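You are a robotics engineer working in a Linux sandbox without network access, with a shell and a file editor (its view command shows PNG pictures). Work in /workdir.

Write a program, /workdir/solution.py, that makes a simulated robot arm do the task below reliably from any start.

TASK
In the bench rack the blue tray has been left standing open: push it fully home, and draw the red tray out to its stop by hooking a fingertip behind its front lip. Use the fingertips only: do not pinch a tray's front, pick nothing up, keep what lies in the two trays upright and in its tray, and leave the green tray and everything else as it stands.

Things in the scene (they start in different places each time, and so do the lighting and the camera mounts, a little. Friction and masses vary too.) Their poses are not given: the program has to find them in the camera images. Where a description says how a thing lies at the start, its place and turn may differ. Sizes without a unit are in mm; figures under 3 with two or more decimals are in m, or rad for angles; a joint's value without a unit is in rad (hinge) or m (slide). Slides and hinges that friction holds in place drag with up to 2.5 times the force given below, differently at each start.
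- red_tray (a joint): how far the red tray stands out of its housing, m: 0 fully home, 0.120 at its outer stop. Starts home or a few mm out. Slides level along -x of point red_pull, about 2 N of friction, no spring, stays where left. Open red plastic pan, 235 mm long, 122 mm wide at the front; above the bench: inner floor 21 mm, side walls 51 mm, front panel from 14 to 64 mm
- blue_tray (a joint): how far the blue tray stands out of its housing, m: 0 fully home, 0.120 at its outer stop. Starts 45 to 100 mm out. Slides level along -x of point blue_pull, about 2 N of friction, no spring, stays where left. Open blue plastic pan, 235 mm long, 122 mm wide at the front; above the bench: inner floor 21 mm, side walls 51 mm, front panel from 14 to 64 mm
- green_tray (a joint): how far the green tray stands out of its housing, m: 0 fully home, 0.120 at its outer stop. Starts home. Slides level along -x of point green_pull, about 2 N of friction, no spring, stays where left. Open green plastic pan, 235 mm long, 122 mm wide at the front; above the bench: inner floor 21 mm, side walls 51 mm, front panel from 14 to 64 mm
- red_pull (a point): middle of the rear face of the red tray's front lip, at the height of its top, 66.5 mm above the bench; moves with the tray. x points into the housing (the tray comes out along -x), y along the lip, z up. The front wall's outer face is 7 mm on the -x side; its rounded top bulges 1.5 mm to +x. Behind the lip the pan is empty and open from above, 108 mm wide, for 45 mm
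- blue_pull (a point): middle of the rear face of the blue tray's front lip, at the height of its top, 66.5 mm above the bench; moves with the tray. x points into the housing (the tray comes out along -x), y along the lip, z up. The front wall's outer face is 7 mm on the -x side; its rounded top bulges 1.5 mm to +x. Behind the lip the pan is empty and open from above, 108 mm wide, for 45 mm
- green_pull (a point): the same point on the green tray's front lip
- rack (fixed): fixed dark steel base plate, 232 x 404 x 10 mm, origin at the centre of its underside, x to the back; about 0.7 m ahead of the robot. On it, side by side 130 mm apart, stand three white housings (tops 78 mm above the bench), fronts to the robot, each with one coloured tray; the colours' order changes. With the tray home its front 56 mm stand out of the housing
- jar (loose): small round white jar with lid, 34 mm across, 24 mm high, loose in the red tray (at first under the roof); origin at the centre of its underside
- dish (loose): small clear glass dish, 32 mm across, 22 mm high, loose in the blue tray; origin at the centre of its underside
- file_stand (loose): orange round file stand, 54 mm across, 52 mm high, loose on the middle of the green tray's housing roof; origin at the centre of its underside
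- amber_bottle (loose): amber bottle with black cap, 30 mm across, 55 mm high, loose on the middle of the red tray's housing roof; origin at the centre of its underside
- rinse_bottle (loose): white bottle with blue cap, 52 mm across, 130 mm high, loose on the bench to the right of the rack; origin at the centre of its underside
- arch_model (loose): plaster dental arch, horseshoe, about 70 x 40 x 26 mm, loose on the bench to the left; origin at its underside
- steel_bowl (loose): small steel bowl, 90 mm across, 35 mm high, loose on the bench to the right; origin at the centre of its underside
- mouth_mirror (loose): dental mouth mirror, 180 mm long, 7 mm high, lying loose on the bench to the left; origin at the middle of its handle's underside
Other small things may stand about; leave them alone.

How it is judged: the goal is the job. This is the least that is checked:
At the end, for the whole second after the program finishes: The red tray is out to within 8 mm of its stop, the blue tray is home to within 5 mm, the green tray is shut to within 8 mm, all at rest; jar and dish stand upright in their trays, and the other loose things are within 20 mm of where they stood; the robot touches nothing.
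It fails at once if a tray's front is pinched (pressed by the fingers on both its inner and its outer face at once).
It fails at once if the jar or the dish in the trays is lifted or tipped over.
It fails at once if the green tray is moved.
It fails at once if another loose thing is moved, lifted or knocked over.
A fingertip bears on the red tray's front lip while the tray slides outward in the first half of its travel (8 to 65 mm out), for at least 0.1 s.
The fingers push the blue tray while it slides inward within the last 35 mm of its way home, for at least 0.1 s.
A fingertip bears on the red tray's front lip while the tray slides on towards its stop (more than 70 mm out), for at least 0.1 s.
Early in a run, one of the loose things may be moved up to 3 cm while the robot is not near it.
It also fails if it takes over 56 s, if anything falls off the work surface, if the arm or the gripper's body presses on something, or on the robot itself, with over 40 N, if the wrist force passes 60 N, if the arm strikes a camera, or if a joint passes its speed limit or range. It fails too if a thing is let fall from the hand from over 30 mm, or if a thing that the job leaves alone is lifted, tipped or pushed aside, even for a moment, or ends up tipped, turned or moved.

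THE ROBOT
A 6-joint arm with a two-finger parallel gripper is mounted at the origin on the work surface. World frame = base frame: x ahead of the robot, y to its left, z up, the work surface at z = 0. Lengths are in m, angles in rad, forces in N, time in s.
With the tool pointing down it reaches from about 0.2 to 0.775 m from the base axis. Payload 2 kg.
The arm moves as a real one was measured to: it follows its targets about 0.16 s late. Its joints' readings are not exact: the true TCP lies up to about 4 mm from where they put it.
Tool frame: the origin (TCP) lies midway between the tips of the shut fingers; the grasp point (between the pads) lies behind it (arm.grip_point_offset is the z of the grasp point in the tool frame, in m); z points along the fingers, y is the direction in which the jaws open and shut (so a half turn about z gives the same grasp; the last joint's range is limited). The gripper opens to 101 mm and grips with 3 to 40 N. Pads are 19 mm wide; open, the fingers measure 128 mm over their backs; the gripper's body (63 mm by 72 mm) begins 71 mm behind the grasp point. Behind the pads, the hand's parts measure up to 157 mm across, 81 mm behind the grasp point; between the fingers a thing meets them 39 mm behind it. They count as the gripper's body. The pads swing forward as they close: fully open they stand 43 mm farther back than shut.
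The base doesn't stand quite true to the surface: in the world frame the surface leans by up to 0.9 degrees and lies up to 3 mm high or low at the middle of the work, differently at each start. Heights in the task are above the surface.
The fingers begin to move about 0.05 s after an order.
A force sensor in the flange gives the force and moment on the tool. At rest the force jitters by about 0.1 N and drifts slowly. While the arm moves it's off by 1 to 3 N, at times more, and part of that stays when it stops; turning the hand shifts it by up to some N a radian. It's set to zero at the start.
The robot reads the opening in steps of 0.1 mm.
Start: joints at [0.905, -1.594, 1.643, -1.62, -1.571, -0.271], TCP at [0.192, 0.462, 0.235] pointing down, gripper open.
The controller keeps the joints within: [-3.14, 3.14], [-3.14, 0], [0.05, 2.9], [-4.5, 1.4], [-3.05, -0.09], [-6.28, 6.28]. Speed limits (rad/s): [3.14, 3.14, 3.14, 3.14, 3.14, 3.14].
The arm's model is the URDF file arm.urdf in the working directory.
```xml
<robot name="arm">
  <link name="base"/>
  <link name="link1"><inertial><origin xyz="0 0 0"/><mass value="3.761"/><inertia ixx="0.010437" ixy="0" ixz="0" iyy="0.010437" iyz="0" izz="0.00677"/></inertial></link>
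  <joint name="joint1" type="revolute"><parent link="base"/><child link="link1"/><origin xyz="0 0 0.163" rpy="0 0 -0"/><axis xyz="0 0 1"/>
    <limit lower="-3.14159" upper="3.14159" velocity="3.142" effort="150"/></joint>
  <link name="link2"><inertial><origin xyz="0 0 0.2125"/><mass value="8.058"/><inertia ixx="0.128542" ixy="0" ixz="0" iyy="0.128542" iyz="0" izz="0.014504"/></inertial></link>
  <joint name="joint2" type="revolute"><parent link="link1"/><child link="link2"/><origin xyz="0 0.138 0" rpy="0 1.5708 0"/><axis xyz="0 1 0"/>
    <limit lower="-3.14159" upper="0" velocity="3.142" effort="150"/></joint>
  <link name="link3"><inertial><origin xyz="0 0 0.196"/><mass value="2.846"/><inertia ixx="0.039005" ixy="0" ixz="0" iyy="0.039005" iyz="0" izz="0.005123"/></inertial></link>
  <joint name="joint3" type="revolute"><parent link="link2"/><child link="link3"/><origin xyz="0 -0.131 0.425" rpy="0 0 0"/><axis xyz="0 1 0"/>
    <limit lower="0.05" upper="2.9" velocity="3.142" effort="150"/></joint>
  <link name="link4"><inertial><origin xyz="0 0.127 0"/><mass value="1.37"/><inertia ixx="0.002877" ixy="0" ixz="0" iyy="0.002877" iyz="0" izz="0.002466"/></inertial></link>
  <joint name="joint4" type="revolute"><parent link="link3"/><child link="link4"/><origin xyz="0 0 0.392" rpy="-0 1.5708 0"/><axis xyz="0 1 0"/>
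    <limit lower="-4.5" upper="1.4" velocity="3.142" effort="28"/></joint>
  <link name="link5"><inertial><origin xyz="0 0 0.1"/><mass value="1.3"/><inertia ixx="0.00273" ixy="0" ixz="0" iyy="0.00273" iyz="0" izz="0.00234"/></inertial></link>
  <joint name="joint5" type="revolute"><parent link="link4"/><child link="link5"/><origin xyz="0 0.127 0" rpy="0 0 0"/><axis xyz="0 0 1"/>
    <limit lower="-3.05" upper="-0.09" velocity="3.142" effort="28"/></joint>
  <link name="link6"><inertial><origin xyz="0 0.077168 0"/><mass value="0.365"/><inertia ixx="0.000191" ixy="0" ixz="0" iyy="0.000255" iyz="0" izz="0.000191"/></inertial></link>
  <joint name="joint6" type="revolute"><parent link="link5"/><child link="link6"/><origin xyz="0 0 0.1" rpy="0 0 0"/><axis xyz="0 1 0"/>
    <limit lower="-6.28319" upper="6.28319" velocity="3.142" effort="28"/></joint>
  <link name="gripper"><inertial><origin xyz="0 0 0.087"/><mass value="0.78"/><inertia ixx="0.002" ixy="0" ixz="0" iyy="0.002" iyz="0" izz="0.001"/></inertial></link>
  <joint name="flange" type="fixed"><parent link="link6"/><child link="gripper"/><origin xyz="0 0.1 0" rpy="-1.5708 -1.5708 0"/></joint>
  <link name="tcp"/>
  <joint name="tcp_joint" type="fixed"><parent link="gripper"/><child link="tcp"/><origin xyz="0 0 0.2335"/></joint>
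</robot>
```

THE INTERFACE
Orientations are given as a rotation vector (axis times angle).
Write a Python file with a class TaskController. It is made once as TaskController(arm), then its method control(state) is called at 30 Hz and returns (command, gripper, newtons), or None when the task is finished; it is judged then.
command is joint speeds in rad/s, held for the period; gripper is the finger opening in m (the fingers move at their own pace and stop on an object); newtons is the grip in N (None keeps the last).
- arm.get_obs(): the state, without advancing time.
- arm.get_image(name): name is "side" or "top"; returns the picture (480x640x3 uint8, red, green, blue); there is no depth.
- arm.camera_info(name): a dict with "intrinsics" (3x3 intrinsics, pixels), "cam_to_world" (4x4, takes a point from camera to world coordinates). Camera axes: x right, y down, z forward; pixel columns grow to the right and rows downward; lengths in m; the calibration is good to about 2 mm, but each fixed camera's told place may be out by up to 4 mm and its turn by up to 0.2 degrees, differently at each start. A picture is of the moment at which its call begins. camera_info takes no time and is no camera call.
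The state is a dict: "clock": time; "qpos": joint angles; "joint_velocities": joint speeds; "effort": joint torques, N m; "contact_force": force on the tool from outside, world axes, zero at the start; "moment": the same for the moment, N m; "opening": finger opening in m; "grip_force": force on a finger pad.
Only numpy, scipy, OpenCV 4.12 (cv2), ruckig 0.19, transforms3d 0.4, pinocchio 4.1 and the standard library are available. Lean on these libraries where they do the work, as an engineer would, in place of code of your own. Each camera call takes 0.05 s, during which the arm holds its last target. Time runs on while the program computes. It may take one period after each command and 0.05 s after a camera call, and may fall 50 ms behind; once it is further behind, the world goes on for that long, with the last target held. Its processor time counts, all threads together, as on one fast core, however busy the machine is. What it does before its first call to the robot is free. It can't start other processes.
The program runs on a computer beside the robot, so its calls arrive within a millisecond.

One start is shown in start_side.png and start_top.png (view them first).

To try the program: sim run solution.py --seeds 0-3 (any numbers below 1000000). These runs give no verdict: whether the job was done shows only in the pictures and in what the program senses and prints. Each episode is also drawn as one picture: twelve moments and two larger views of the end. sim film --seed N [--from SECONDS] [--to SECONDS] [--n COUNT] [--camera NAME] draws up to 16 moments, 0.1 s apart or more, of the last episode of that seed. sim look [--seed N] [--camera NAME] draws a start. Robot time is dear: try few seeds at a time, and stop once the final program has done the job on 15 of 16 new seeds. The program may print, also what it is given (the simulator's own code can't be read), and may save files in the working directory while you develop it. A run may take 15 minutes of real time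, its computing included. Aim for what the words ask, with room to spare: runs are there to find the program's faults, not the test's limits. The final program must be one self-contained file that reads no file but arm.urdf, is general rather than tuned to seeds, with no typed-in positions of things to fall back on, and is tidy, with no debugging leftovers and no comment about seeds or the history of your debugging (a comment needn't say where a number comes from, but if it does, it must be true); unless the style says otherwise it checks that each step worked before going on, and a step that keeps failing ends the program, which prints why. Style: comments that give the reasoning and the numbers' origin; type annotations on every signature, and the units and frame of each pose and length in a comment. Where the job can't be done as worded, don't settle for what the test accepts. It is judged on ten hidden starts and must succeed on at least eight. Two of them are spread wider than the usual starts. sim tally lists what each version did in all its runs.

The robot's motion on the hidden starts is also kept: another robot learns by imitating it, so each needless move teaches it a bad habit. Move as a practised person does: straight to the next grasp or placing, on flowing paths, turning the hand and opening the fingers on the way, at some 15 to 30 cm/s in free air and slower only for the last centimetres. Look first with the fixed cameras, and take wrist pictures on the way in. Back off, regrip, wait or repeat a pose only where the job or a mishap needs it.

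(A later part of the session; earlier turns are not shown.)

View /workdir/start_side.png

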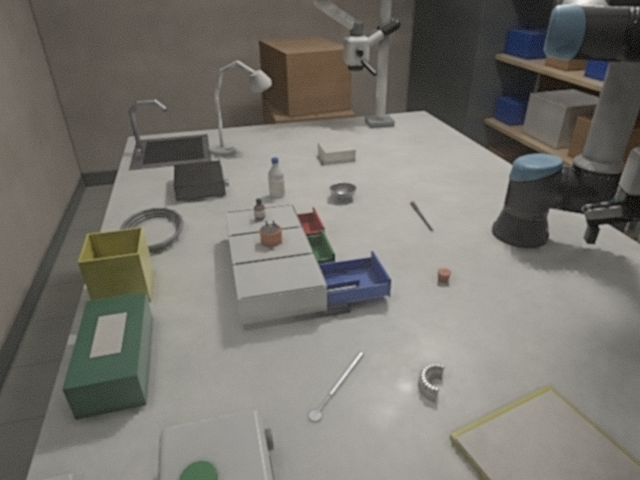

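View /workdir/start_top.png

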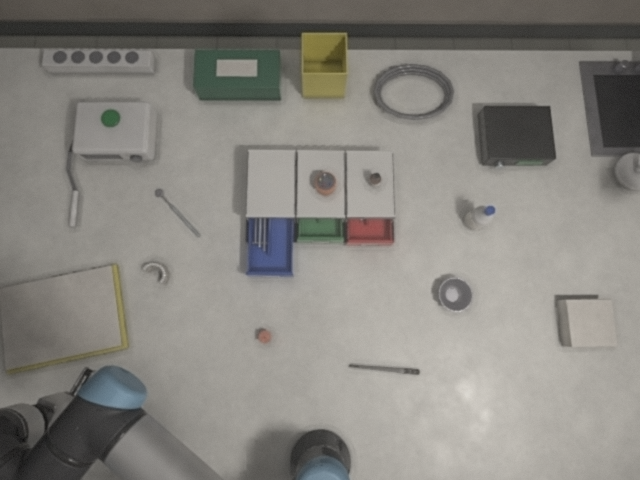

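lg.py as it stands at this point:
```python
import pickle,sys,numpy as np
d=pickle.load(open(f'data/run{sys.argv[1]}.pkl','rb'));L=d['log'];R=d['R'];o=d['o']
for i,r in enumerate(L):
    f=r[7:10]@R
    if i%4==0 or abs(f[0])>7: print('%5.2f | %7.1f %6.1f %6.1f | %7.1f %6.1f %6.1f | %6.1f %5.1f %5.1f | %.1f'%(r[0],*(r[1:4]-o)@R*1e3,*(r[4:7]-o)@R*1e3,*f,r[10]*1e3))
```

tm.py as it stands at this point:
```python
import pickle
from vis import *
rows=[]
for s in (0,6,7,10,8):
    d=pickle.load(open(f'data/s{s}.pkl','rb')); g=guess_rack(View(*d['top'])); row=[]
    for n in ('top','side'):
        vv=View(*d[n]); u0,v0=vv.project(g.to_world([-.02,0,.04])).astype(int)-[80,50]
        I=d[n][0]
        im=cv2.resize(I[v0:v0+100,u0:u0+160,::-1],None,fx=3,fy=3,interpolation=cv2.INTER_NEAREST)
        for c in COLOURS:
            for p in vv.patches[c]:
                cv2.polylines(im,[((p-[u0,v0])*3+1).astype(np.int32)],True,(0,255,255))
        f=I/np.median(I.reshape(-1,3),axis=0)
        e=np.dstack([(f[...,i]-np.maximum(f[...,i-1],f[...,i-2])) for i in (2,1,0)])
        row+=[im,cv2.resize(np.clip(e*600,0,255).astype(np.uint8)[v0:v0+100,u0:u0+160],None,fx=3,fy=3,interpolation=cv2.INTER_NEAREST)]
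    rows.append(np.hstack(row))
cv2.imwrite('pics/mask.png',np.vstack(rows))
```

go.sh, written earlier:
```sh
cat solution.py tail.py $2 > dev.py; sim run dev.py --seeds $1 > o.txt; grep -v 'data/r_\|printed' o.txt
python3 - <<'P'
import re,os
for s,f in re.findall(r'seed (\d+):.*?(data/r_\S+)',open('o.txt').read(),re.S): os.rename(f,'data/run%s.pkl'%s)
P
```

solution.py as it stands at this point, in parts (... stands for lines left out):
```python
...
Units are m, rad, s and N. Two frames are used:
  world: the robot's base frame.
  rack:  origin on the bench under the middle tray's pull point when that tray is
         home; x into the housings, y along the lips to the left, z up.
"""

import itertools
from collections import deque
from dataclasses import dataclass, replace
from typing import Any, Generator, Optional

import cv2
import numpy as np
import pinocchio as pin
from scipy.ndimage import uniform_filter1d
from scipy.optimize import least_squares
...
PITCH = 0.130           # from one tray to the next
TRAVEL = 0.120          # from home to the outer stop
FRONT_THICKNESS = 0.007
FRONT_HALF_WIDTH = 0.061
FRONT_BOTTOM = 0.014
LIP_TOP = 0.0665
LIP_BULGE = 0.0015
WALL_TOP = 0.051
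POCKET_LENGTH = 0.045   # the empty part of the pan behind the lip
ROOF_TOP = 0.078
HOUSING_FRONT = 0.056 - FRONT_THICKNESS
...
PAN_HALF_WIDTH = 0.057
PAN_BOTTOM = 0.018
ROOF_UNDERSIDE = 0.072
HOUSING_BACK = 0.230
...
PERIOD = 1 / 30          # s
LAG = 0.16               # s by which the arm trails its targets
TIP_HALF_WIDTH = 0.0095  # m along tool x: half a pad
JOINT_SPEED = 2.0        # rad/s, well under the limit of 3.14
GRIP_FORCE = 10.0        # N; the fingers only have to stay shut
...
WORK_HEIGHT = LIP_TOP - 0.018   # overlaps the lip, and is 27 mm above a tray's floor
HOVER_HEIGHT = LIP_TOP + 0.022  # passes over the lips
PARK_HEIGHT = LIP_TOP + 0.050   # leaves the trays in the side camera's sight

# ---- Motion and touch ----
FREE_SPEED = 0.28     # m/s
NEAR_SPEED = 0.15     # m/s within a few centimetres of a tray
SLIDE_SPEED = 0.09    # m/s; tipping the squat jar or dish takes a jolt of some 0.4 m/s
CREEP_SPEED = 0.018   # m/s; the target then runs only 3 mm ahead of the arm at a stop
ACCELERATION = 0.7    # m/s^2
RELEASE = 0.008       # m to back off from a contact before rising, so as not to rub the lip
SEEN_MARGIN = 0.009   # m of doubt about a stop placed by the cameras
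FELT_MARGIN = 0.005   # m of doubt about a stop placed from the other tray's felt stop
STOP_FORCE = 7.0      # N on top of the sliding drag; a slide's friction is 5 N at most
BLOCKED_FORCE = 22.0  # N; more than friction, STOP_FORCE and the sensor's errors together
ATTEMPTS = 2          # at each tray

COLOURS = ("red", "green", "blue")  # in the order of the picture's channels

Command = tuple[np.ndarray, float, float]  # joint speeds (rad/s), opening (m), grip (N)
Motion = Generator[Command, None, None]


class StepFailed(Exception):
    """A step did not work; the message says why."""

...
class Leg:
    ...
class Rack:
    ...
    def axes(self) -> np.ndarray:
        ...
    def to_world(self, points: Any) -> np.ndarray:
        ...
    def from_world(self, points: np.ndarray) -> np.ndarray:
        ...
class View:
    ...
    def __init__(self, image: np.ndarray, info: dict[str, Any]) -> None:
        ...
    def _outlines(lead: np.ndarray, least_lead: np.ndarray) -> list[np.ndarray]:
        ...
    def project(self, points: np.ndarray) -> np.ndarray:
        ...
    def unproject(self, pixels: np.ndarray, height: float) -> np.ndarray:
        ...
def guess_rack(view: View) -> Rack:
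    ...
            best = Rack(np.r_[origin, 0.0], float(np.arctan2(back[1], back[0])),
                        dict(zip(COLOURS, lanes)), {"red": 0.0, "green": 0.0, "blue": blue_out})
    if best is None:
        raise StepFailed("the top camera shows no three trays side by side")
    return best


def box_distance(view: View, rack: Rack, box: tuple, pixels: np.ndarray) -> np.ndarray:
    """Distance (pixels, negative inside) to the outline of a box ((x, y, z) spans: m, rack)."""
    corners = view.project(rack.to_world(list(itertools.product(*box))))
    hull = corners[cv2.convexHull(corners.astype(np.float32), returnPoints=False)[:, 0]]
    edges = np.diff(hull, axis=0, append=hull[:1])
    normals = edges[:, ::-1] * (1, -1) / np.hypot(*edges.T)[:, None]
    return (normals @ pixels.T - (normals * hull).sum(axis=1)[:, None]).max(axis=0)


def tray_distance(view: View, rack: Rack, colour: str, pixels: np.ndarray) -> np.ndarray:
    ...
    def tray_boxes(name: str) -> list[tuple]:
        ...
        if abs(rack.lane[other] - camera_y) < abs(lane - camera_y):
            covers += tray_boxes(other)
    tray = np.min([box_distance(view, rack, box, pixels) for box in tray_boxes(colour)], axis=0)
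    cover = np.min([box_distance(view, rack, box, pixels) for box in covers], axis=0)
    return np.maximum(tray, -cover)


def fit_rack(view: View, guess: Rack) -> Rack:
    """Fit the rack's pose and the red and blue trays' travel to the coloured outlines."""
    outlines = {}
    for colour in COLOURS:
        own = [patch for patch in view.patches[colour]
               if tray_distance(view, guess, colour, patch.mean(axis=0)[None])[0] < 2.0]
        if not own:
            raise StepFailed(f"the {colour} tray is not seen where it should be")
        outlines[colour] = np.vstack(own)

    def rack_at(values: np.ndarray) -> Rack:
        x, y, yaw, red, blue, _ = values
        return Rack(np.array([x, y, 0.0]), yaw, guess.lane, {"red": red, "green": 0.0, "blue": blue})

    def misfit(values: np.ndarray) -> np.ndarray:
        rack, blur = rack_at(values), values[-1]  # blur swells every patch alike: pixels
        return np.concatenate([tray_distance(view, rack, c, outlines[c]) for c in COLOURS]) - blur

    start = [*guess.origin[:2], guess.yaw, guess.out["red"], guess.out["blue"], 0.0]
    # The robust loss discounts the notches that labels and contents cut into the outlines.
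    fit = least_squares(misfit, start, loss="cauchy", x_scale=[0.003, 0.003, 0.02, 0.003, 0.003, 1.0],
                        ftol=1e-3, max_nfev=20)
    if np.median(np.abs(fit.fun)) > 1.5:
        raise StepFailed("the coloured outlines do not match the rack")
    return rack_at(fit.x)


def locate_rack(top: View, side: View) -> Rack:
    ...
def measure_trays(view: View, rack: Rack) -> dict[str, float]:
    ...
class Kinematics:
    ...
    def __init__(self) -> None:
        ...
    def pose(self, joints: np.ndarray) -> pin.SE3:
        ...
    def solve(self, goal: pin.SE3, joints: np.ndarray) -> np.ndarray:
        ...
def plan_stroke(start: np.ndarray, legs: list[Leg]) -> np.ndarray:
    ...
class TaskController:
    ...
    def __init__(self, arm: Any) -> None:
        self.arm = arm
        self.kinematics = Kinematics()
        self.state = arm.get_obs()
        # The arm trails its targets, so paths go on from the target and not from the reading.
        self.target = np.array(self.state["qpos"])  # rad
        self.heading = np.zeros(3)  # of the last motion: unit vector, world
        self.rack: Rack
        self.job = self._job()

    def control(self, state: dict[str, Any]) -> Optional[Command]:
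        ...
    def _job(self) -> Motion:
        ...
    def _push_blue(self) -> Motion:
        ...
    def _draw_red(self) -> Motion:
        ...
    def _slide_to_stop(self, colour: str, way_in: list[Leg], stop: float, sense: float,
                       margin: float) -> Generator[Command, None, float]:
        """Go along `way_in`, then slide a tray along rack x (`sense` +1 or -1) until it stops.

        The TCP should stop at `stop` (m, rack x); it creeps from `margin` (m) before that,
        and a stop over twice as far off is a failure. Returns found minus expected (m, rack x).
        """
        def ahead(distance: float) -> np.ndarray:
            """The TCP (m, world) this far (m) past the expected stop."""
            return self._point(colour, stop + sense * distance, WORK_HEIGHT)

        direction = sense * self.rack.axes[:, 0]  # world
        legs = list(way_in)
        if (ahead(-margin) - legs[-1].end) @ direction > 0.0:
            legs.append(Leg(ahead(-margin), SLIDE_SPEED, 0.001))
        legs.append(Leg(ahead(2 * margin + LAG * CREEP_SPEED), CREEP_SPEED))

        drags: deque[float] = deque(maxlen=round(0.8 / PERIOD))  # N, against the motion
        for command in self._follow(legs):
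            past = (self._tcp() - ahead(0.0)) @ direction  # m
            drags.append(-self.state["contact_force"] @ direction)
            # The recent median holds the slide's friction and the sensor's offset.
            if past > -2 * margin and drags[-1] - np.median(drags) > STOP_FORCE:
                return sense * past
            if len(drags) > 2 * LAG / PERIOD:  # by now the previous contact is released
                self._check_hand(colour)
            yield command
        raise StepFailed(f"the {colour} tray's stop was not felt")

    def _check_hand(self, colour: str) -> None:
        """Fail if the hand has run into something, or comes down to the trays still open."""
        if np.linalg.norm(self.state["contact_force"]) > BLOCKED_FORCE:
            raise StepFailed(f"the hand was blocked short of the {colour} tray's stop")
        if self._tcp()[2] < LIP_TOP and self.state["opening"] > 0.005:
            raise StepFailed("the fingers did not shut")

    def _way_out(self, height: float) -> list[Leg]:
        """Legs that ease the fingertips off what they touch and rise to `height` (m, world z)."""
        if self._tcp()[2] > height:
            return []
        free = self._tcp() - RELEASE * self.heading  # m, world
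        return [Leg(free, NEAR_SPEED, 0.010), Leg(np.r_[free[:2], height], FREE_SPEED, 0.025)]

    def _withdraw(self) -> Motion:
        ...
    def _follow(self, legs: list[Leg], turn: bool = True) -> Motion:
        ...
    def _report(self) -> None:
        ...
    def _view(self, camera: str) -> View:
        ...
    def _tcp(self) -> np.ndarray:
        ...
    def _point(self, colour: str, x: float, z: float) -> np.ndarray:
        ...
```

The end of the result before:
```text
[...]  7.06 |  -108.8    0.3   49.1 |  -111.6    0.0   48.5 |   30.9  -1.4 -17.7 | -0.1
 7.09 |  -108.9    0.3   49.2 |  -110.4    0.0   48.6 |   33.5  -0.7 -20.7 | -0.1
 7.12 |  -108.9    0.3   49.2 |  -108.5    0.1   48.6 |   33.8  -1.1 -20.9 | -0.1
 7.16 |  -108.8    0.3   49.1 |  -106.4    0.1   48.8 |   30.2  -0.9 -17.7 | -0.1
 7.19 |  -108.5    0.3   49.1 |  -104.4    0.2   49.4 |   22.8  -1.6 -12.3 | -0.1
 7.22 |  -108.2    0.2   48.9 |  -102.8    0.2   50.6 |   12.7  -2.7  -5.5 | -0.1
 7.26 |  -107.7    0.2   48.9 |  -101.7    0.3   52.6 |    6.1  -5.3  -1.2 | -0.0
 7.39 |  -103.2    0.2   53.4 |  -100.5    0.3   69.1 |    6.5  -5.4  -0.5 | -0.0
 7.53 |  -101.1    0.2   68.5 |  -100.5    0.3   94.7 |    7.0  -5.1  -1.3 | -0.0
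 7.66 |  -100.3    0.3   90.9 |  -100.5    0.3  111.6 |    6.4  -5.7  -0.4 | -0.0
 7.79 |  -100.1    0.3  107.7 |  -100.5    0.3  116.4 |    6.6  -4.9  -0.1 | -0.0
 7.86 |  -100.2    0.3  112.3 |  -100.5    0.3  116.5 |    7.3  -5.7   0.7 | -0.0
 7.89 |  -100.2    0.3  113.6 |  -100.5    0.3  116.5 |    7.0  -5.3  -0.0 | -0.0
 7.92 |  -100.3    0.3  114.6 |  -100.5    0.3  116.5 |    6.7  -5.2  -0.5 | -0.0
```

```bash
cd /workdir; python3 - <<'E'
t=open('solution.py').read()
def rep(a,b):
    global t
    assert t.count(a)==1,a
    t=t.replace(a,b)
a=t.index('        drags: deque'); b=t.index('    def _way_out')
t=t[:a]+'''        before = -np.inf  # last period's `past`: m
        for tick, command in enumerate(self._follow(legs)):
            tcp = self._tcp()
            past = (tcp - ahead(0.0)) @ direction  # m
            force = self.state["contact_force"] - self.force_offset  # N, world
            # At its stop a tray pushes back harder than friction can, and the hand stalls.
            stalled = past - before < 0.7 * CREEP_SPEED * PERIOD
            if abs(past) < 2 * margin and stalled and -force @ direction > STOP_FORCE:
                yield from self._let_up()
                return sense * past
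            # For the first moments the force of the previous contact is still dying away.
            if tick * PERIOD > 2 * LAG and np.linalg.norm(force) > BLOCKED_FORCE:
                yield from self._let_up()
                raise StepFailed(f"the hand was blocked short of the {colour} tray's stop")
            if tcp[2] < LIP_TOP and self.state["opening"] > 0.005:
                raise StepFailed("the fingers did not shut")
            # Turning the hand shifts the sensor by several N, so its zero is followed in free air.
            if tcp[2] > ROOF_TOP:
                self.force_offset += 0.25 * force
            before = past
            yield command
        raise StepFailed(f"the {colour} tray's stop was not felt")

    def _let_up(self) -> Motion:
        """Take the target back to where the arm is, or the lagging arm would press on."""
        speeds = np.clip((self.state["qpos"] - self.target) / PERIOD, -JOINT_SPEED, JOINT_SPEED)
        yield speeds, 0.0, GRIP_FORCE
        self.target = self.target + speeds * PERIOD

'''+t[b:]
rep("from collections import deque\n","")
rep("        self.rack: Rack\n","        self.force_offset = np.zeros(3)  # what the sensor reads without contact: N, world\n        self.rack: Rack\n")
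rep("CREEP_SPEED = 0.018   # m/s; the target then runs only 3 mm ahead of the arm at a stop","CREEP_SPEED = 0.016   # m/s; the target then runs under 3 mm ahead of the arm")
rep("SEEN_MARGIN = 0.009","SEEN_MARGIN = 0.011")
rep("FELT_MARGIN = 0.005","FELT_MARGIN = 0.007")
rep("STOP_FORCE = 7.0      # N on top of the sliding drag; a slide's friction is 5 N at most","STOP_FORCE = 8.5      # N; above a slide's friction (5 N at most) plus 3 N of sensor error")
rep("BLOCKED_FORCE = 22.0  # N; more than friction, STOP_FORCE and the sensor's errors together","BLOCKED_FORCE = 22.0  # N; well above STOP_FORCE and well under the wrist's limit of 60 N")
open('solution.py','w').write(t)
E
bash go.sh 2-5; python3 lg.py 4 | awk 'NR>14'
```

```text
seed 2: ran (10.66 s, 0.14 s of it while the program computed)
  peaks (forces smoothed over 0.04 s; joint_speed as a share of its limit): {'wrist_N': 26.51, 'joint_speed': 0.3}
    blue miss -4.5 t 4.71 out 62 lane -130 yaw -6.9
    red miss 1.7 t 8.18 out -0 lane 0 yaw -6.9
    Giving up: both stops were felt, yet the side camera sees red 118 mm and blue 13 mm out.
seed 3: ran (10.46 s, 0.14 s of it while the program computed)
  peaks (forces smoothed over 0.04 s; joint_speed as a share of its limit): {'wrist_N': 30.44, 'joint_speed': 0.25}
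    blue miss 3.1 t 4.48 out 79 lane 0 yaw 1.2
    red miss 1.4 t 7.98 out -1 lane -130 yaw 1.2
    Done: both stops were felt, and the side camera sees red 116 mm and blue -2 mm out.
seed 4: ran (10.73 s, 0.08 s of it while the program computed)
  peaks (forces smoothed over 0.04 s; joint_speed as a share of its limit): {'wrist_N': 23.59, 'joint_speed': 0.22}
    blue miss 1.6 t 4.42 out 55 lane -130 yaw -7.3
    red miss 1.4 t 8.32 out 5 lane 130 yaw -7.3
    Done: both stops were felt, and the side camera sees red 118 mm and blue 4 mm out.
seed 5: ran (10.11 s, 0.12 s of it while the program computed)
  peaks (forces smoothed over 0.04 s; joint_speed as a share of its limit): {'wrist_N': 25.2, 'joint_speed': 0.37}
    blue miss 2.3 t 4.04 out 78 lane 130 yaw -3.1
    red miss -0.2 t 7.64 out 1 lane 0 yaw -3.1
    Done: both stops were felt, and the side camera sees red 120 mm and blue 2 mm out.
seed 2 drawn, picture: /workdir/pics/film_26_2.png
seed 3 drawn, picture: /workdir/pics/film_26_3.png
seed 4 drawn, picture: /workdir/pics/film_26_4.png
seed 5 drawn, picture: /workdir/pics/film_26_5.png
4 run
 2.05 |  -202.8  -36.8  121.7 |  -179.1  -68.3  109.9 |   -0.4   5.4   0.8 | -0.0
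 2.18 |  -181.6  -63.8  111.4 |  -158.9  -92.2   99.4 |    0.0   5.2   1.0 | -0.0
 2.32 |  -161.4  -88.0  101.0 |  -140.0 -112.2   88.6 |   -1.3   5.7   0.9 | -0.0
 2.45 |  -142.4 -108.4   90.1 |  -122.5 -126.4   76.9 |    0.4   4.2   1.1 | -0.0
 2.58 |  -125.1 -122.8   78.6 |  -108.9 -130.0   64.8 |    0.2   4.6   0.4 | -0.0
 2.72 |  -110.6 -128.5   66.4 |   -94.4 -130.0   52.7 |   -0.7   5.0   0.0 | -0.0
 2.85 |   -96.4 -129.7   55.3 |   -80.3 -130.0   48.7 |   -0.1   5.1  -0.6 | -0.0
 2.98 |   -82.6 -130.0   50.1 |   -68.2 -130.0   48.5 |   -0.3   4.9  -0.5 | -0.0
 3.12 |   -70.2 -130.0   48.8 |   -56.2 -130.0   48.5 |   -4.2   5.6   1.5 | 0.0
 3.25 |   -58.0 -130.0   48.7 |   -44.2 -130.0   48.5 |   -4.0   5.4   3.2 | 0.0
 3.38 |   -46.0 -130.0   48.6 |   -32.5 -130.0   48.5 |   -2.8   5.7   3.7 | 0.0
 3.52 |   -35.0 -130.0   48.6 |   -27.4 -130.0   48.5 |   -3.6   5.1   4.2 | 0.0
 3.65 |   -28.9 -130.0   48.6 |   -25.2 -130.0   48.5 |   -2.9   5.6   2.4 | 0.0
 3.78 |   -25.9 -130.0   48.5 |   -23.1 -130.0   48.5 |   -3.4   5.4   3.3 | 0.0
 3.92 |   -23.6 -130.0   48.5 |   -21.0 -130.0   48.5 |   -3.8   5.4   2.7 | 0.0
 4.05 |   -21.5 -130.0   48.5 |   -18.8 -130.0   48.5 |   -3.3   4.7   2.6 | -0.0
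 4.18 |   -19.3 -130.0   48.5 |   -16.7 -130.0   48.5 |   -3.9   3.8   3.3 | -0.0
 4.32 |   -17.2 -130.0   48.5 |   -14.6 -130.0   48.5 |   -3.1   4.0   2.5 | -0.0
 4.38 |   -16.5 -130.0   48.5 |   -13.5 -130.0   48.5 |  -13.8   4.4  11.5 | 0.0
 4.42 |   -16.4 -129.9   48.4 |   -16.5 -130.0   48.5 |  -19.2   4.2  16.0 | 0.0
 4.45 |   -16.4 -129.9   48.4 |   -16.6 -130.0   48.5 |  -20.4   4.3  17.4 | 0.0
 4.48 |   -16.5 -130.0   48.5 |   -17.1 -130.0   48.5 |  -15.9   3.7  12.6 | 0.0
 4.52 |   -16.5 -130.0   48.5 |   -18.3 -130.0   48.5 |  -11.0   3.8   8.6 | -0.0
 4.58 |   -16.9 -130.1   48.6 |   -21.3 -130.0   48.9 |    0.3   5.0  -0.2 | -0.0
 4.72 |   -20.7 -130.0   49.6 |   -24.3 -129.9   58.1 |    0.5   4.8  -1.0 | -0.0
 4.85 |   -23.6 -129.9   58.3 |   -24.2 -128.7   75.8 |    0.5   4.9  -0.0 | -0.0
 4.98 |   -23.7 -128.0   73.1 |   -22.6 -119.1   86.0 |   -0.2   4.2  -0.1 | -0.0
 5.12 |   -22.2 -118.7   83.6 |   -19.0  -96.8   88.5 |    0.0   3.1  -0.8 | -0.0
 5.25 |   -18.8  -98.0   87.5 |   -13.5  -63.0   88.5 |    0.6   3.7  -0.2 | -0.0
 5.38 |   -13.5  -66.8   88.4 |    -7.4  -26.2   88.5 |   -1.0   4.0  -0.2 | -0.0
 5.52 |    -7.6  -31.1   88.6 |    -1.4   10.7   88.5 |    0.6   5.1  -1.4 | -0.0
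 5.65 |    -1.6    5.5   88.6 |     4.6   47.5   88.5 |    0.3   4.4  -0.3 | -0.0
 5.78 |     4.4   42.3   88.7 |    10.5   83.7   88.5 |    0.5   4.2   0.8 | -0.0
 5.92 |    10.1   77.8   88.7 |    15.0  111.4   87.9 |    0.1   3.8  -0.8 | -0.0
 6.05 |    14.5  105.8   87.5 |    17.4  126.0   81.0 |    1.3   5.2  -0.1 | -0.0
 6.18 |    17.0  122.3   81.0 |    18.0  130.0   68.1 |    0.4   4.8   1.0 | -0.0
 6.32 |    17.8  128.4   69.6 |    17.9  130.0   56.1 |   -0.3   3.9   0.8 | -0.0
 6.45 |    17.4  129.7   58.0 |    12.7  130.0   49.0 |    0.8   5.4  -0.7 | -0.0
 6.58 |    12.2  129.8   50.8 |     1.0  130.0   48.5 |    0.3   4.9  -0.2 | -0.0
 6.72 |     2.5  129.9   49.1 |   -11.0  130.0   48.5 |    4.5   4.6   0.3 | 0.0
 6.85 |    -8.9  130.0   49.0 |   -23.0  130.0   48.5 |    4.0   4.4   1.7 | 0.0
 6.98 |   -20.7  130.0   49.0 |   -35.0  130.0   48.5 |    5.5   4.3   2.4 | 0.0
 7.12 |   -32.7  130.0   49.0 |   -47.0  130.0   48.5 |    4.5   4.2   2.0 | 0.0
 7.25 |   -44.7  130.0   49.1 |   -59.0  130.0   48.5 |    4.1   4.6   2.9 | 0.0
 7.38 |   -56.7  130.0   49.1 |   -71.0  130.0   48.5 |    3.8   4.2   3.0 | 0.0
 7.52 |   -68.7  130.0   49.1 |   -83.0  130.0   48.5 |    2.8   4.0   3.4 | 0.0
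 7.65 |   -80.7  130.0   49.1 |   -95.0  130.0   48.5 |    3.7   5.1   3.6 | 0.0
 7.78 |   -92.4  130.0   49.1 |  -102.9  130.0   48.5 |    4.2   4.2   3.0 | 0.0
 7.92 |  -100.2  130.0   49.0 |  -105.1  130.0   48.5 |    3.2   5.3   3.1 | 0.0
 8.05 |  -103.8  130.1   49.0 |  -107.3  130.0   48.5 |    4.0   5.0   2.5 | 0.0
 8.18 |  -106.3  130.0   49.0 |  -109.4  130.0   48.5 |    3.9   4.9   2.5 | 0.0
 8.28 |  -107.6  130.0   49.1 |  -111.0  130.0   48.5 |   10.1   6.1  -0.0 | -0.0
 8.32 |  -107.8  130.0   49.1 |  -107.6  130.0   49.1 |   14.4   7.3  -4.1 | -0.0
 8.35 |  -107.8  130.0   49.2 |  -107.5  130.0   49.1 |   15.3   7.2  -5.9 | -0.0
 8.38 |  -107.6  129.9   49.2 |  -107.0  130.0   49.1 |   12.8   6.7  -4.9 | -0.0
 8.42 |  -107.5  129.9   49.2 |  -105.8  130.0   49.1 |    8.9   6.2  -2.8 | -0.0
 8.45 |  -107.3  129.9   49.2 |  -104.3  130.0   49.2 |    5.0   5.7  -1.0 | -0.0
 8.58 |  -104.6  130.0   49.5 |  -100.1  130.0   55.2 |   -0.0   3.9  -0.8 | -0.0
 8.72 |  -101.3  129.9   55.9 |   -99.8  130.0   74.5 |   -0.4   5.3  -1.5 | -0.0
 8.85 |  -100.1  130.0   73.3 |   -99.8  130.0   99.5 |   -0.4   5.5  -1.2 | -0.0
 8.98 |   -99.5  130.1   95.5 |   -99.8  130.0  113.6 |    1.2   5.3  -0.7 | -0.0
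 9.12 |   -99.5  130.2  110.1 |   -99.8  130.0  116.5 |    0.6   4.5   1.4 | -0.0
 9.25 |   -99.6  130.1  115.2 |   -99.8  130.0  116.5 |    0.4   4.8   0.0 | -0.0
```

```bash
cd /workdir; cat > ends.py <<'E'
import pickle,sys
from solution import *
T=[]
for s in sys.argv[1:]:
    d=pickle.load(open(f'data/run{s}.pkl','rb')); r=Rack(d['o'],d['yaw'],d['lane'],dict(red=.12,green=0,blue=0)); row=[]
    for n in ('side','top'):
        v=View(*d[n]); u0,v0=v.project(r.to_world([.02,0,.05])).astype(int)-[90,80]
        im=cv2.resize(d[n][0][v0:v0+160,u0:u0+190,::-1],None,fx=2.5,fy=2.5,interpolation=cv2.INTER_CUBIC)
        cv2.putText(im,s,(5,20),0,.7,(0,255,255),2); row.append(im)
    try: print(s,{k:round(x*1e3,1) for k,x in measure_trays(View(*d['side']),r).items()})
    except StepFailed as e: print(s,e)
    T.append(np.hstack(row))
if len(T)%2:T.append(T[0]*0)
cv2.imwrite('pics/ends.png',np.vstack([np.hstack(T[i:i+2]) for i in range(0,len(T),2)]))
E
python3 ends.py 2 0 1 3 4 5
```

View /workdir/pics/ends.png

```text
2 {'red': np.float64(118.0), 'green': 0.0, 'blue': np.float64(12.7)}
0 {'red': np.float64(120.1), 'green': 0.0, 'blue': np.float64(1.9)}
1 {'red': np.float64(118.0), 'green': 0.0, 'blue': np.float64(2.1)}
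3 {'red': np.float64(116.0), 'green': 0.0, 'blue': np.float64(-1.9)}
4 {'red': np.float64(117.3), 'green': 0.0, 'blue': np.float64(2.5)}
5 {'red': np.float64(119.7), 'green': 0.0, 'blue': np.float64(1.7)}
```

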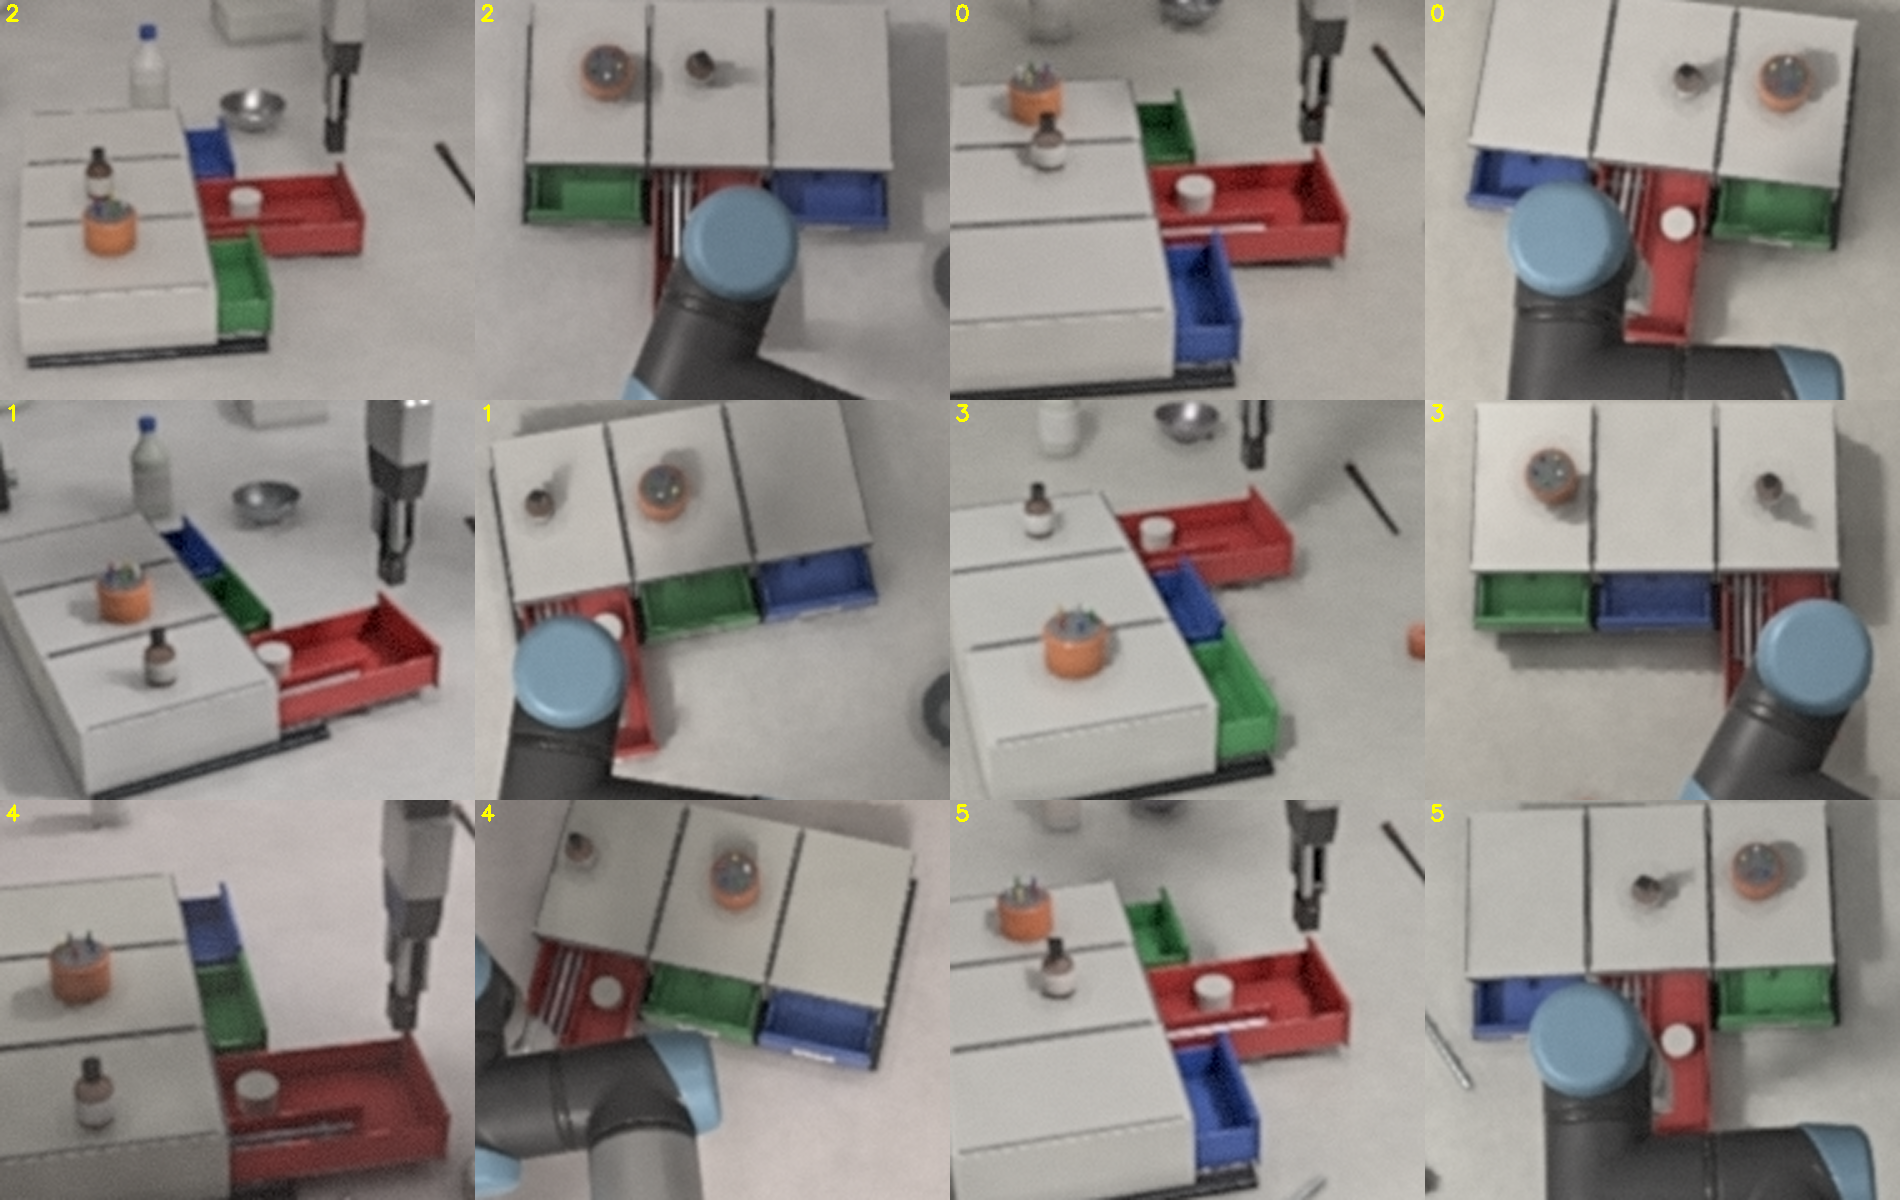

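```bash
cd /workdir; cat > tf.py <<'E'
import pickle,time,solution as S
from solution import *
import scipy.optimize as so
def mk(mode):
    def ls(f,x,**k):
        if mode=='tight': k.update(ftol=1e-6,max_nfev=100)
        if mode=='soft': k.update(loss='soft_l1',f_scale=.5,ftol=1e-4,max_nfev=40)
        r=so.least_squares(f,x,**k); S.LAST=r; return r
    return ls
for mode in ('now','tight','soft'):
    S.least_squares=mk(mode); print(mode)
    for s in range(6):
        d=pickle.load(open(f'data/run{s}.pkl','rb')); r=Rack(d['o'],d['yaw'],d['lane'],dict(red=0,green=0,blue=0))
        o=measure_trays(View(*d['side']),r); print('  ',s,'%.1f %.1f cost %.1f nfev %d'%(o['red']*1e3,o['blue']*1e3,S.LAST.cost,S.LAST.nfev))
    D=[];t=time.process_time()
    for s in range(16):
        d=pickle.load(open(f'data/s{s}.pkl','rb')); v=View(*d['top']); a=fit_rack(v,guess_rack(v)); b=fit_rack(View(*d['side']),a)
        D.append([*(b.origin-a.origin)[:2]*1e3,np.degrees(b.yaw-a.yaw),(b.out['red']-a.out['red'])*1e3,(b.out['blue']-a.out['blue'])*1e3])
    print('  side-top mean',np.mean(D,0).round(2),'sd',np.std(D,0).round(2),'max',np.abs(D).max(0).round(1),(time.process_time()-t)/16)
E
python3 tf.py
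```

```text
now
   0 120.1 1.9 cost 83.8 nfev 7
   1 118.0 2.1 cost 83.9 nfev 7
   2 118.0 12.7 cost 41.8 nfev 11
   3 116.0 -1.9 cost 53.2 nfev 7
   4 117.3 2.5 cost 331.3 nfev 7
   5 119.7 1.7 cost 121.6 nfev 6
  side-top mean [ 2.41 -1.93 -0.03  6.16  4.05] sd [3.92 5.57 0.52 2.71 4.63] max [ 8.6  9.6  1.4 10.4 12.9] 0.10215115825000001
tight
   0 120.1 1.9 cost 83.8 nfev 8
   1 118.0 2.1 cost 83.9 nfev 8
   2 118.0 12.7 cost 41.8 nfev 13
   3 116.0 -1.9 cost 53.2 nfev 8
   4 117.3 2.6 cost 331.3 nfev 9
   5 119.7 1.7 cost 121.6 nfev 12
  side-top mean [ 2.46 -1.9  -0.05  6.2   4.12] sd [4.   5.53 0.52 2.81 4.71] max [ 8.6  9.5  1.4 10.4 12.9] 0.13734071074999998
soft
   0 120.2 1.9 cost 83.2 nfev 8
   1 117.8 2.6 cost 98.0 nfev 7
   2 118.0 12.6 cost 38.1 nfev 13
   3 115.9 -1.9 cost 48.4 nfev 8
   4 119.0 4.8 cost 685.5 nfev 7
   5 119.9 2.6 cost 162.8 nfev 6
  side-top mean [ 2.01 -1.13 -0.07  4.81  3.48] sd [3.73 5.48 0.68 2.9  4.84] max [ 8.7 10.   1.6 10.2 13.4] 0.10783353750000002
```

```bash
cd /workdir; cat > tm.py <<'E'
import pickle
from solution import *
rows=[]
for f in ('run2','run4','s10','s0'):
    d=pickle.load(open(f'data/{f}.pkl','rb')); vv=View(*d['side']); u0,v0=170,140
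    im=cv2.resize(d['side'][0][v0:v0+220,u0:u0+300,::-1],None,fx=3,fy=3,interpolation=cv2.INTER_NEAREST)
    for c,k in zip(COLOURS,((0,255,255),(255,0,255),(255,255,0))):
        for p in vv.patches[c]: cv2.polylines(im,[((p-[u0,v0])*3+1).astype(np.int32)],True,k)
    rows.append(im)
cv2.imwrite('pics/mask.png',np.vstack([np.hstack(rows[:2]),np.hstack(rows[2:])]))
E
python3 tm.py
```

View /workdir/pics/mask.png

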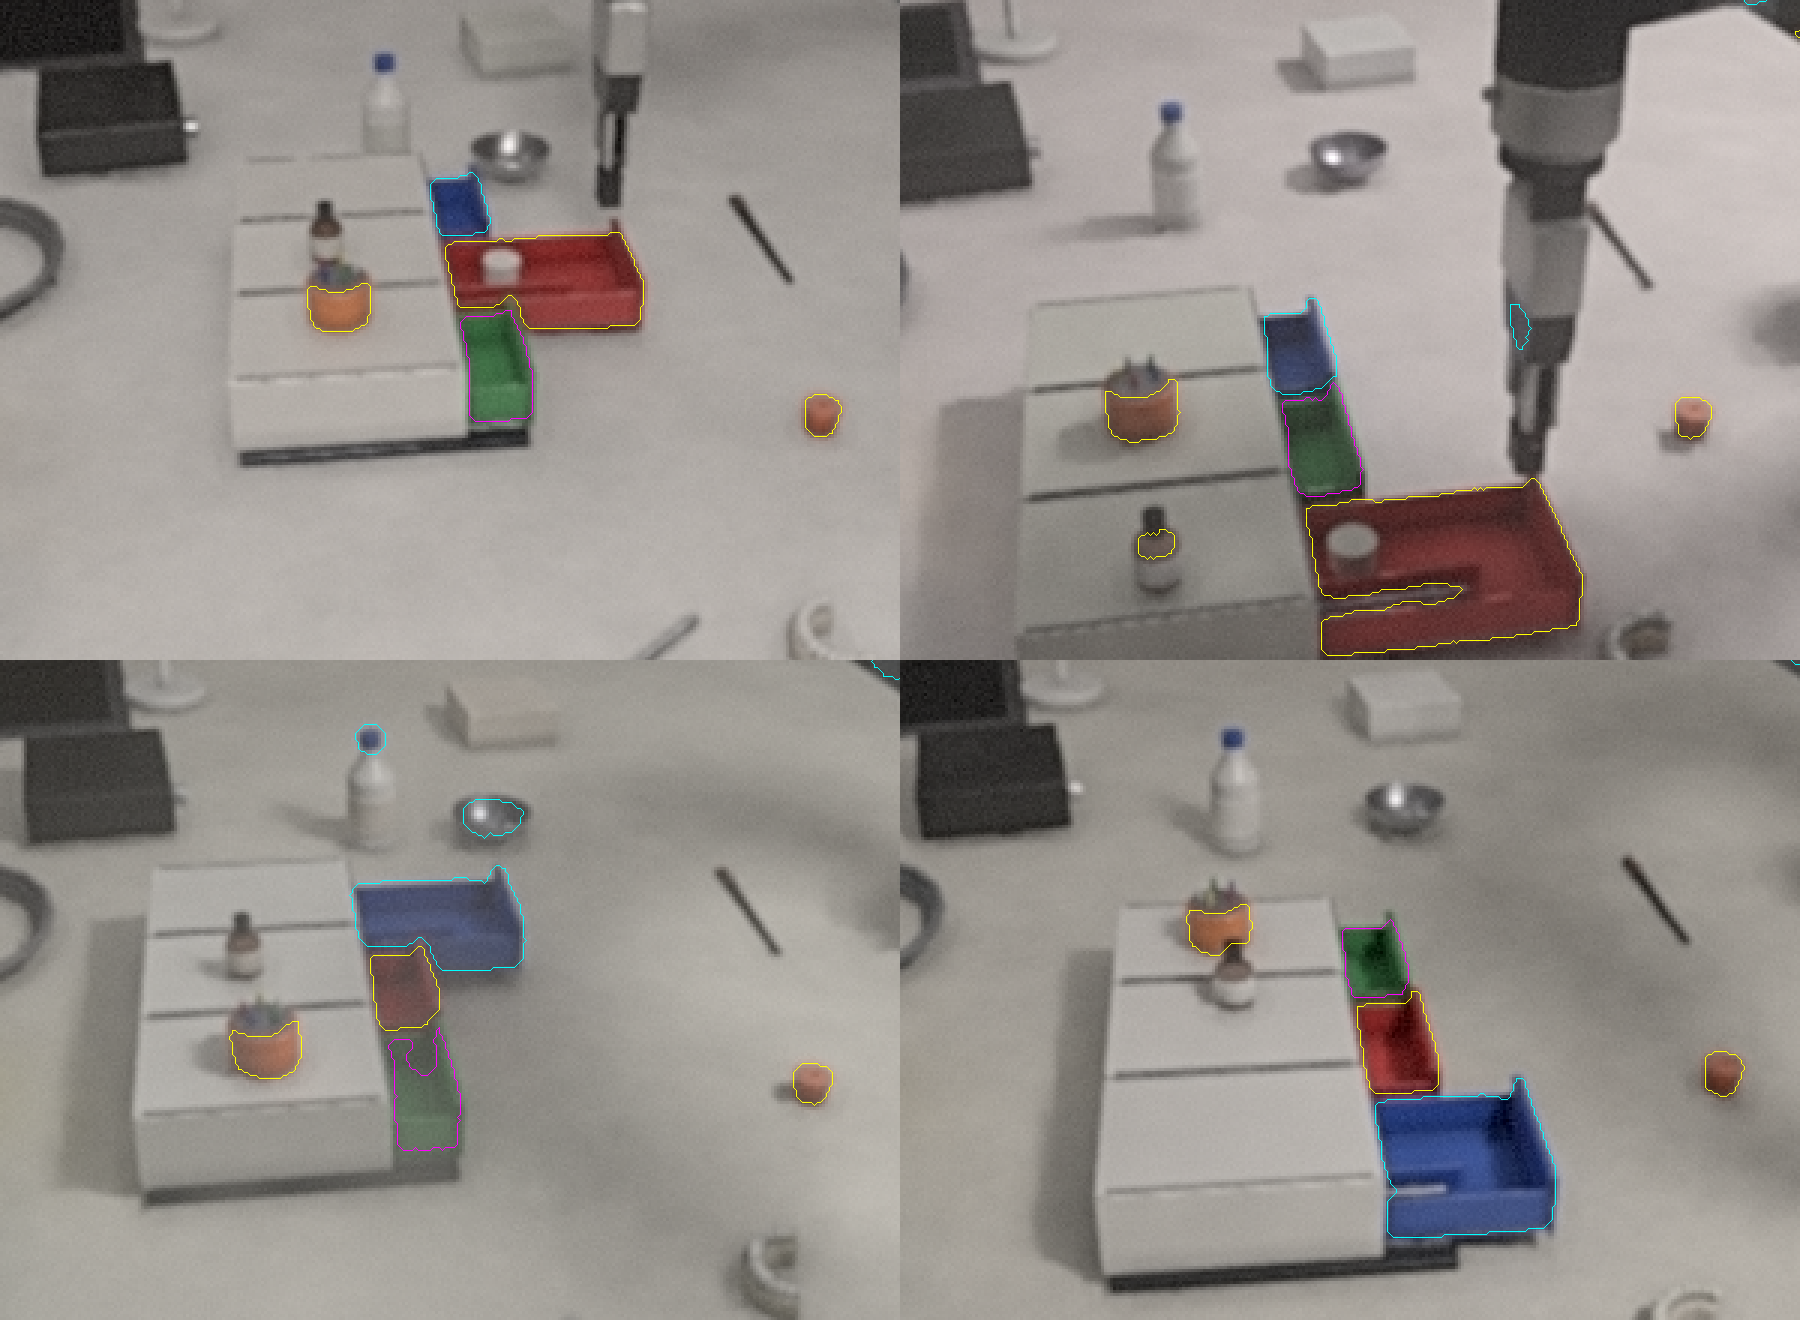

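```bash
cd /workdir; cat > tg.py <<'E'
import pickle,solution as S
from solution import *
import scipy.optimize as so
def ls(f,x,**k):
    r=so.least_squares(f,x,**k); S.LAST=r; print(np.round(x,4),r.x.round(4),r.cost); return r
S.least_squares=ls
d=pickle.load(open('data/run2.pkl','rb')); r=Rack(d['o'],d['yaw'],d['lane'],dict(red=.12,green=0,blue=0)); v=View(*d['side'])
measure_trays(v,r); q=fit_rack(v,r)
for c in COLOURS:
  for p in v.patches[c]:
    if tray_distance(v,q,c,p.mean(0)[None])[0]<4: print(c,tray_distance(v,q,c,p)[::3].round(1))
E
python3 tg.py
```

```text
[ 0.5225 -0.0853 -0.1206  0.11    0.      0.    ] [ 0.5311 -0.0797 -0.1223  0.118   0.0127 -1.1548] 41.793299972814815
[ 0.5225 -0.0853 -0.1206  0.12    0.      0.    ] [ 0.5311 -0.0797 -0.1222  0.118   0.0127 -1.1568] 41.79180683898592
red [-0.7 -1.6 -1.4 -1.2 -1.1 -0.9 -0.7 -0.6 -0.4 -1.2 -1.1 -1.9 -0.7 -1.6
 -1.4 -1.2 -1.1 -0.9 -1.7 -1.3 -1.7 -1.1 -1.4 -1.8 -2.1 -2.4 -2.2 -2.
 -1.9 -2.7  0.1  0.1 -1.  -0.2 -1.3 -1.1 -0.9 -0.7 -0.5 -0.3 -0.1  0.1
  0.3  0.5 -0.3 -0.1 -0.7 -1.1 -1.3 -0.6 -0.8 -1.  -1.6 -1.3 -1.  -1.6
 -1.3 -1.7]
green [-0.1 -0.3 -1.1 -1.  -0.8 -1.5 -1.8 -1.2 -1.6 -1.9 -1.3 -1.1 -1.1 -1.1
 -1.1 -1.2 -1.7 -1.5 -1.3 -1.1 -1.9 -1.7 -1.9 -1.1 -1.2 -1.3 -1.4 -0.9
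 -1.  -1.2 -1.3 -1.5 -1.6 -2.2 -1.1]
blue [ 0.5 -0.3 -1.2 -1.  -1.9 -0.7 -0.1 -0.5 -0.9 -0.2 -1.4 -1.2 -1.1 -0.9
 -1.7 -2.5 -1.8 -1.6 -1.6 -1.7 -0.9 -0.6]
```

```bash
cd /workdir; python3 - <<'E'
t=open('solution.py').read()
a=t.index('def box_distance'); b=t.index('def fit_rack')
t=t[:a]+'''def hull_distance(view: View, rack: Rack, boxes: list[Box], pixels: np.ndarray) -> np.ndarray:
    """Distance (pixels, negative inside) to the convex outline around these boxes."""
    corners = view.project(rack.to_world([c for box in boxes for c in itertools.product(*box)]))
    hull = corners[cv2.convexHull(corners.astype(np.float32), returnPoints=False)[:, 0]]
    edges = np.diff(hull, axis=0, append=hull[:1])
    normals = edges[:, ::-1] * (1, -1) / np.hypot(*edges.T)[:, None]
    return (normals @ pixels.T - (normals * hull).sum(axis=1)[:, None]).max(axis=0)


def tray_boxes(rack: Rack, colour: str) -> list[Box]:
    """A tray's front panel and its pan, the latter running on under the roof."""
    x, y = -rack.out[colour], rack.lane[colour]  # the pull point: m, rack
    return [((x - FRONT_THICKNESS, x), (y - FRONT_HALF_WIDTH, y + FRONT_HALF_WIDTH),
             (FRONT_BOTTOM, LIP_TOP)),
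            ((x, HOUSING_BACK - TRAVEL), (y - PAN_HALF_WIDTH, y + PAN_HALF_WIDTH),
             (PAN_BOTTOM, WALL_TOP))]


def tray_distance(view: View, rack: Rack, colour: str, pixels: np.ndarray) -> np.ndarray:
    """Distance (pixels, negative inside) to the outline of what the camera sees of a tray."""
    def distance(*boxes: Box) -> np.ndarray:
        return hull_distance(view, rack, list(boxes), pixels)

    # The seam between panel and pan must not pass for an edge, so the pan is drawn
    # on through the panel and then trimmed to the outline around both.
    front, pan = tray_boxes(rack, colour)
    long_pan = ((pan[0][0] - 0.05, pan[0][1]), pan[1], pan[2])
    tray = np.maximum(np.minimum(distance(front), distance(long_pan)), distance(front, pan))

    # A tray is hidden by the roofs, by its housing's near wall and by trays nearer the camera.
    lane, camera_y = rack.lane[colour], rack.from_world(view.position)[1]  # m, rack y
    near = np.copysign(1.0, camera_y - lane)
    housing = (HOUSING_FRONT, HOUSING_BACK)
    covers = [(housing, (-1.5 * PITCH, 1.5 * PITCH), (ROOF_UNDERSIDE, ROOF_TOP)),
              (housing, (lane + near * FRONT_HALF_WIDTH, lane + near * PITCH / 2), (0.0, ROOF_TOP))]
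    for other in COLOURS:
        if abs(rack.lane[other] - camera_y) < abs(lane - camera_y):
            covers += tray_boxes(rack, other)
    return np.maximum(tray, -np.min([distance(box) for box in covers], axis=0))


'''+t[b:]
t=t.replace("Command = tuple","Box = tuple[tuple[float, float], ...]  # its spans along x, y and z: m, rack\nCommand = tuple",1)
t=t.replace("blur swells every patch alike","blur shifts every outline alike")
open('solution.py','w').write(t)
E
sed -i "s/for mode in .*/for mode in ('now',):/" tf.py; python3 tf.py
cat > tw.py <<'E'
import pickle
from solution import *
rng=np.random.default_rng(0)
for s in range(16):
    d=pickle.load(open(f'data/s{s}.pkl','rb')); r=locate_rack(View(*d['top']),View(*d['side'])); o='%d red %.1f blue %.1f |'%(s,r.out['red']*1e3,r.out['blue']*1e3)
    for g,h in (((.45,)*3,0),((1.5,)*3,0),((1.2,1,.75),0),((.8,1,1.2),0),((.5,)*3,70)):
        V=[View(np.clip(d[n][0]*np.array(g)+h+rng.normal(0,2,(480,640,3)),0,255).astype(np.uint8),d[n][1]) for n in('top','side')]
        try: q=locate_rack(*V); o+=' %4.1f %4.1f %4.1f;'%(np.linalg.norm(q.origin-r.origin)*1e3,np.degrees(q.yaw-r.yaw),(q.out['blue']-r.out['blue'])*1e3)
        except StepFailed as e: o+=' FAIL '+str(e)[:20]
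    print(o)
E
python3 tw.py
```

```text
now
   0 120.1 1.9 cost 84.3 nfev 7
   1 117.9 2.1 cost 84.0 nfev 7
   2 118.0 1.1 cost 38.9 nfev 11
   3 116.0 -1.9 cost 53.2 nfev 7
   4 117.3 2.6 cost 333.1 nfev 7
   5 119.6 1.6 cost 121.6 nfev 6
  side-top mean [ 2.   -1.9  -0.01  5.7   5.4 ] sd [3.91 5.56 0.55 2.48 2.95] max [ 8.5  9.5  1.5  9.2 13.4] 0.1080007926875
0 red 2.0 blue 59.7 |  0.4 -0.1  0.8;  0.1  0.1 -0.1;  0.1  0.1 -0.5;  0.4 -0.2  0.8;  0.6 -0.1  0.6;
1 red -0.8 blue 58.7 |  0.1 -0.0 -0.7;  0.2 -0.1 -0.4;  0.1 -0.1  0.1;  0.3  0.0  0.5;  0.2  0.0  0.6;
2 red 0.9 blue 63.1 |  0.7 -0.2 -0.1;  0.2 -0.1 -0.3;  0.3 -0.1 -0.2;  0.1 -0.0 -0.5;  0.4  0.0  0.4;
3 red -1.2 blue 78.3 |  1.4 -0.3  2.2;  2.1  0.4 -2.5;  0.2 -0.0  0.1;  0.3  0.0  0.5;  0.6 -0.2  0.7;
4 red 5.3 blue 54.6 |  0.2 -0.0  0.1;  0.3 -0.1 -1.5;  0.2 -0.0  0.2;  0.4  0.0 -0.2;  0.6 -0.1 -1.0;
5 red 0.8 blue 78.4 |  0.2 -0.0 -0.1;  0.2 -0.0 -0.1;  0.0 -0.1 -0.1;  0.1 -0.0  0.1;  0.2 -0.2  0.3;
6 red 0.6 blue 90.9 |  0.5  0.1  0.7;  0.5  0.0 -0.7;  0.1 -0.1  0.1;  0.3 -0.0  0.1;  1.0  0.0  0.6;
7 red -0.4 blue 96.4 |  0.7 -0.1  1.1;  0.6  0.2 -0.9;  0.6  0.1 -0.6;  0.3  0.0 -0.0;  0.6  0.3 -0.4;
8 red 3.8 blue 78.1 |  0.3  0.0  0.1;  0.4  0.1  0.7;  0.1 -0.1  0.5;  0.1 -0.1 -0.5;  1.6  0.4  1.4;
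9 red 1.7 blue 59.4 |  0.5  0.0 -0.1;  0.2  0.0  0.5;  0.2 -0.0  0.1;  0.3 -0.1  0.2;  1.0  0.2  1.3;
10 red 1.1 blue 98.1 |  0.3  0.1  1.1;  0.4  0.2  0.7;  0.3  0.0  0.1;  0.4 -0.0  0.4;  3.5 -0.0 -6.5;
11 red 4.4 blue 74.4 |  0.3 -0.0  0.2;  0.3 -0.0 -0.7;  0.2  0.0  0.3;  0.1 -0.1  0.3;  1.6 -0.2 -1.7;
12 red 0.6 blue 53.6 |  0.8  0.1  1.7;  0.2 -0.0  0.2;  0.4  0.0  0.3;  0.7 -0.0  0.6;  0.6  0.0  0.9;
13 red 2.9 blue 70.7 |  0.2  0.1  1.1;  0.3  0.1  0.2;  0.1  0.1  0.2;  0.5  0.0  0.6;  1.3 -0.2  1.5;
14 red 3.4 blue 56.1 |  0.9 -0.5  0.2;  0.3 -0.0 -0.1;  0.3 -0.2 -0.3;  0.5 -0.4 -0.2;  0.4  0.1  0.5;
15 red -1.1 blue 92.6 |  1.0  0.6 -0.4;  0.1  0.1 -0.4;  0.4  0.2 -0.0;  0.5  0.5 -0.7;  2.4 -0.8 -0.8;
```

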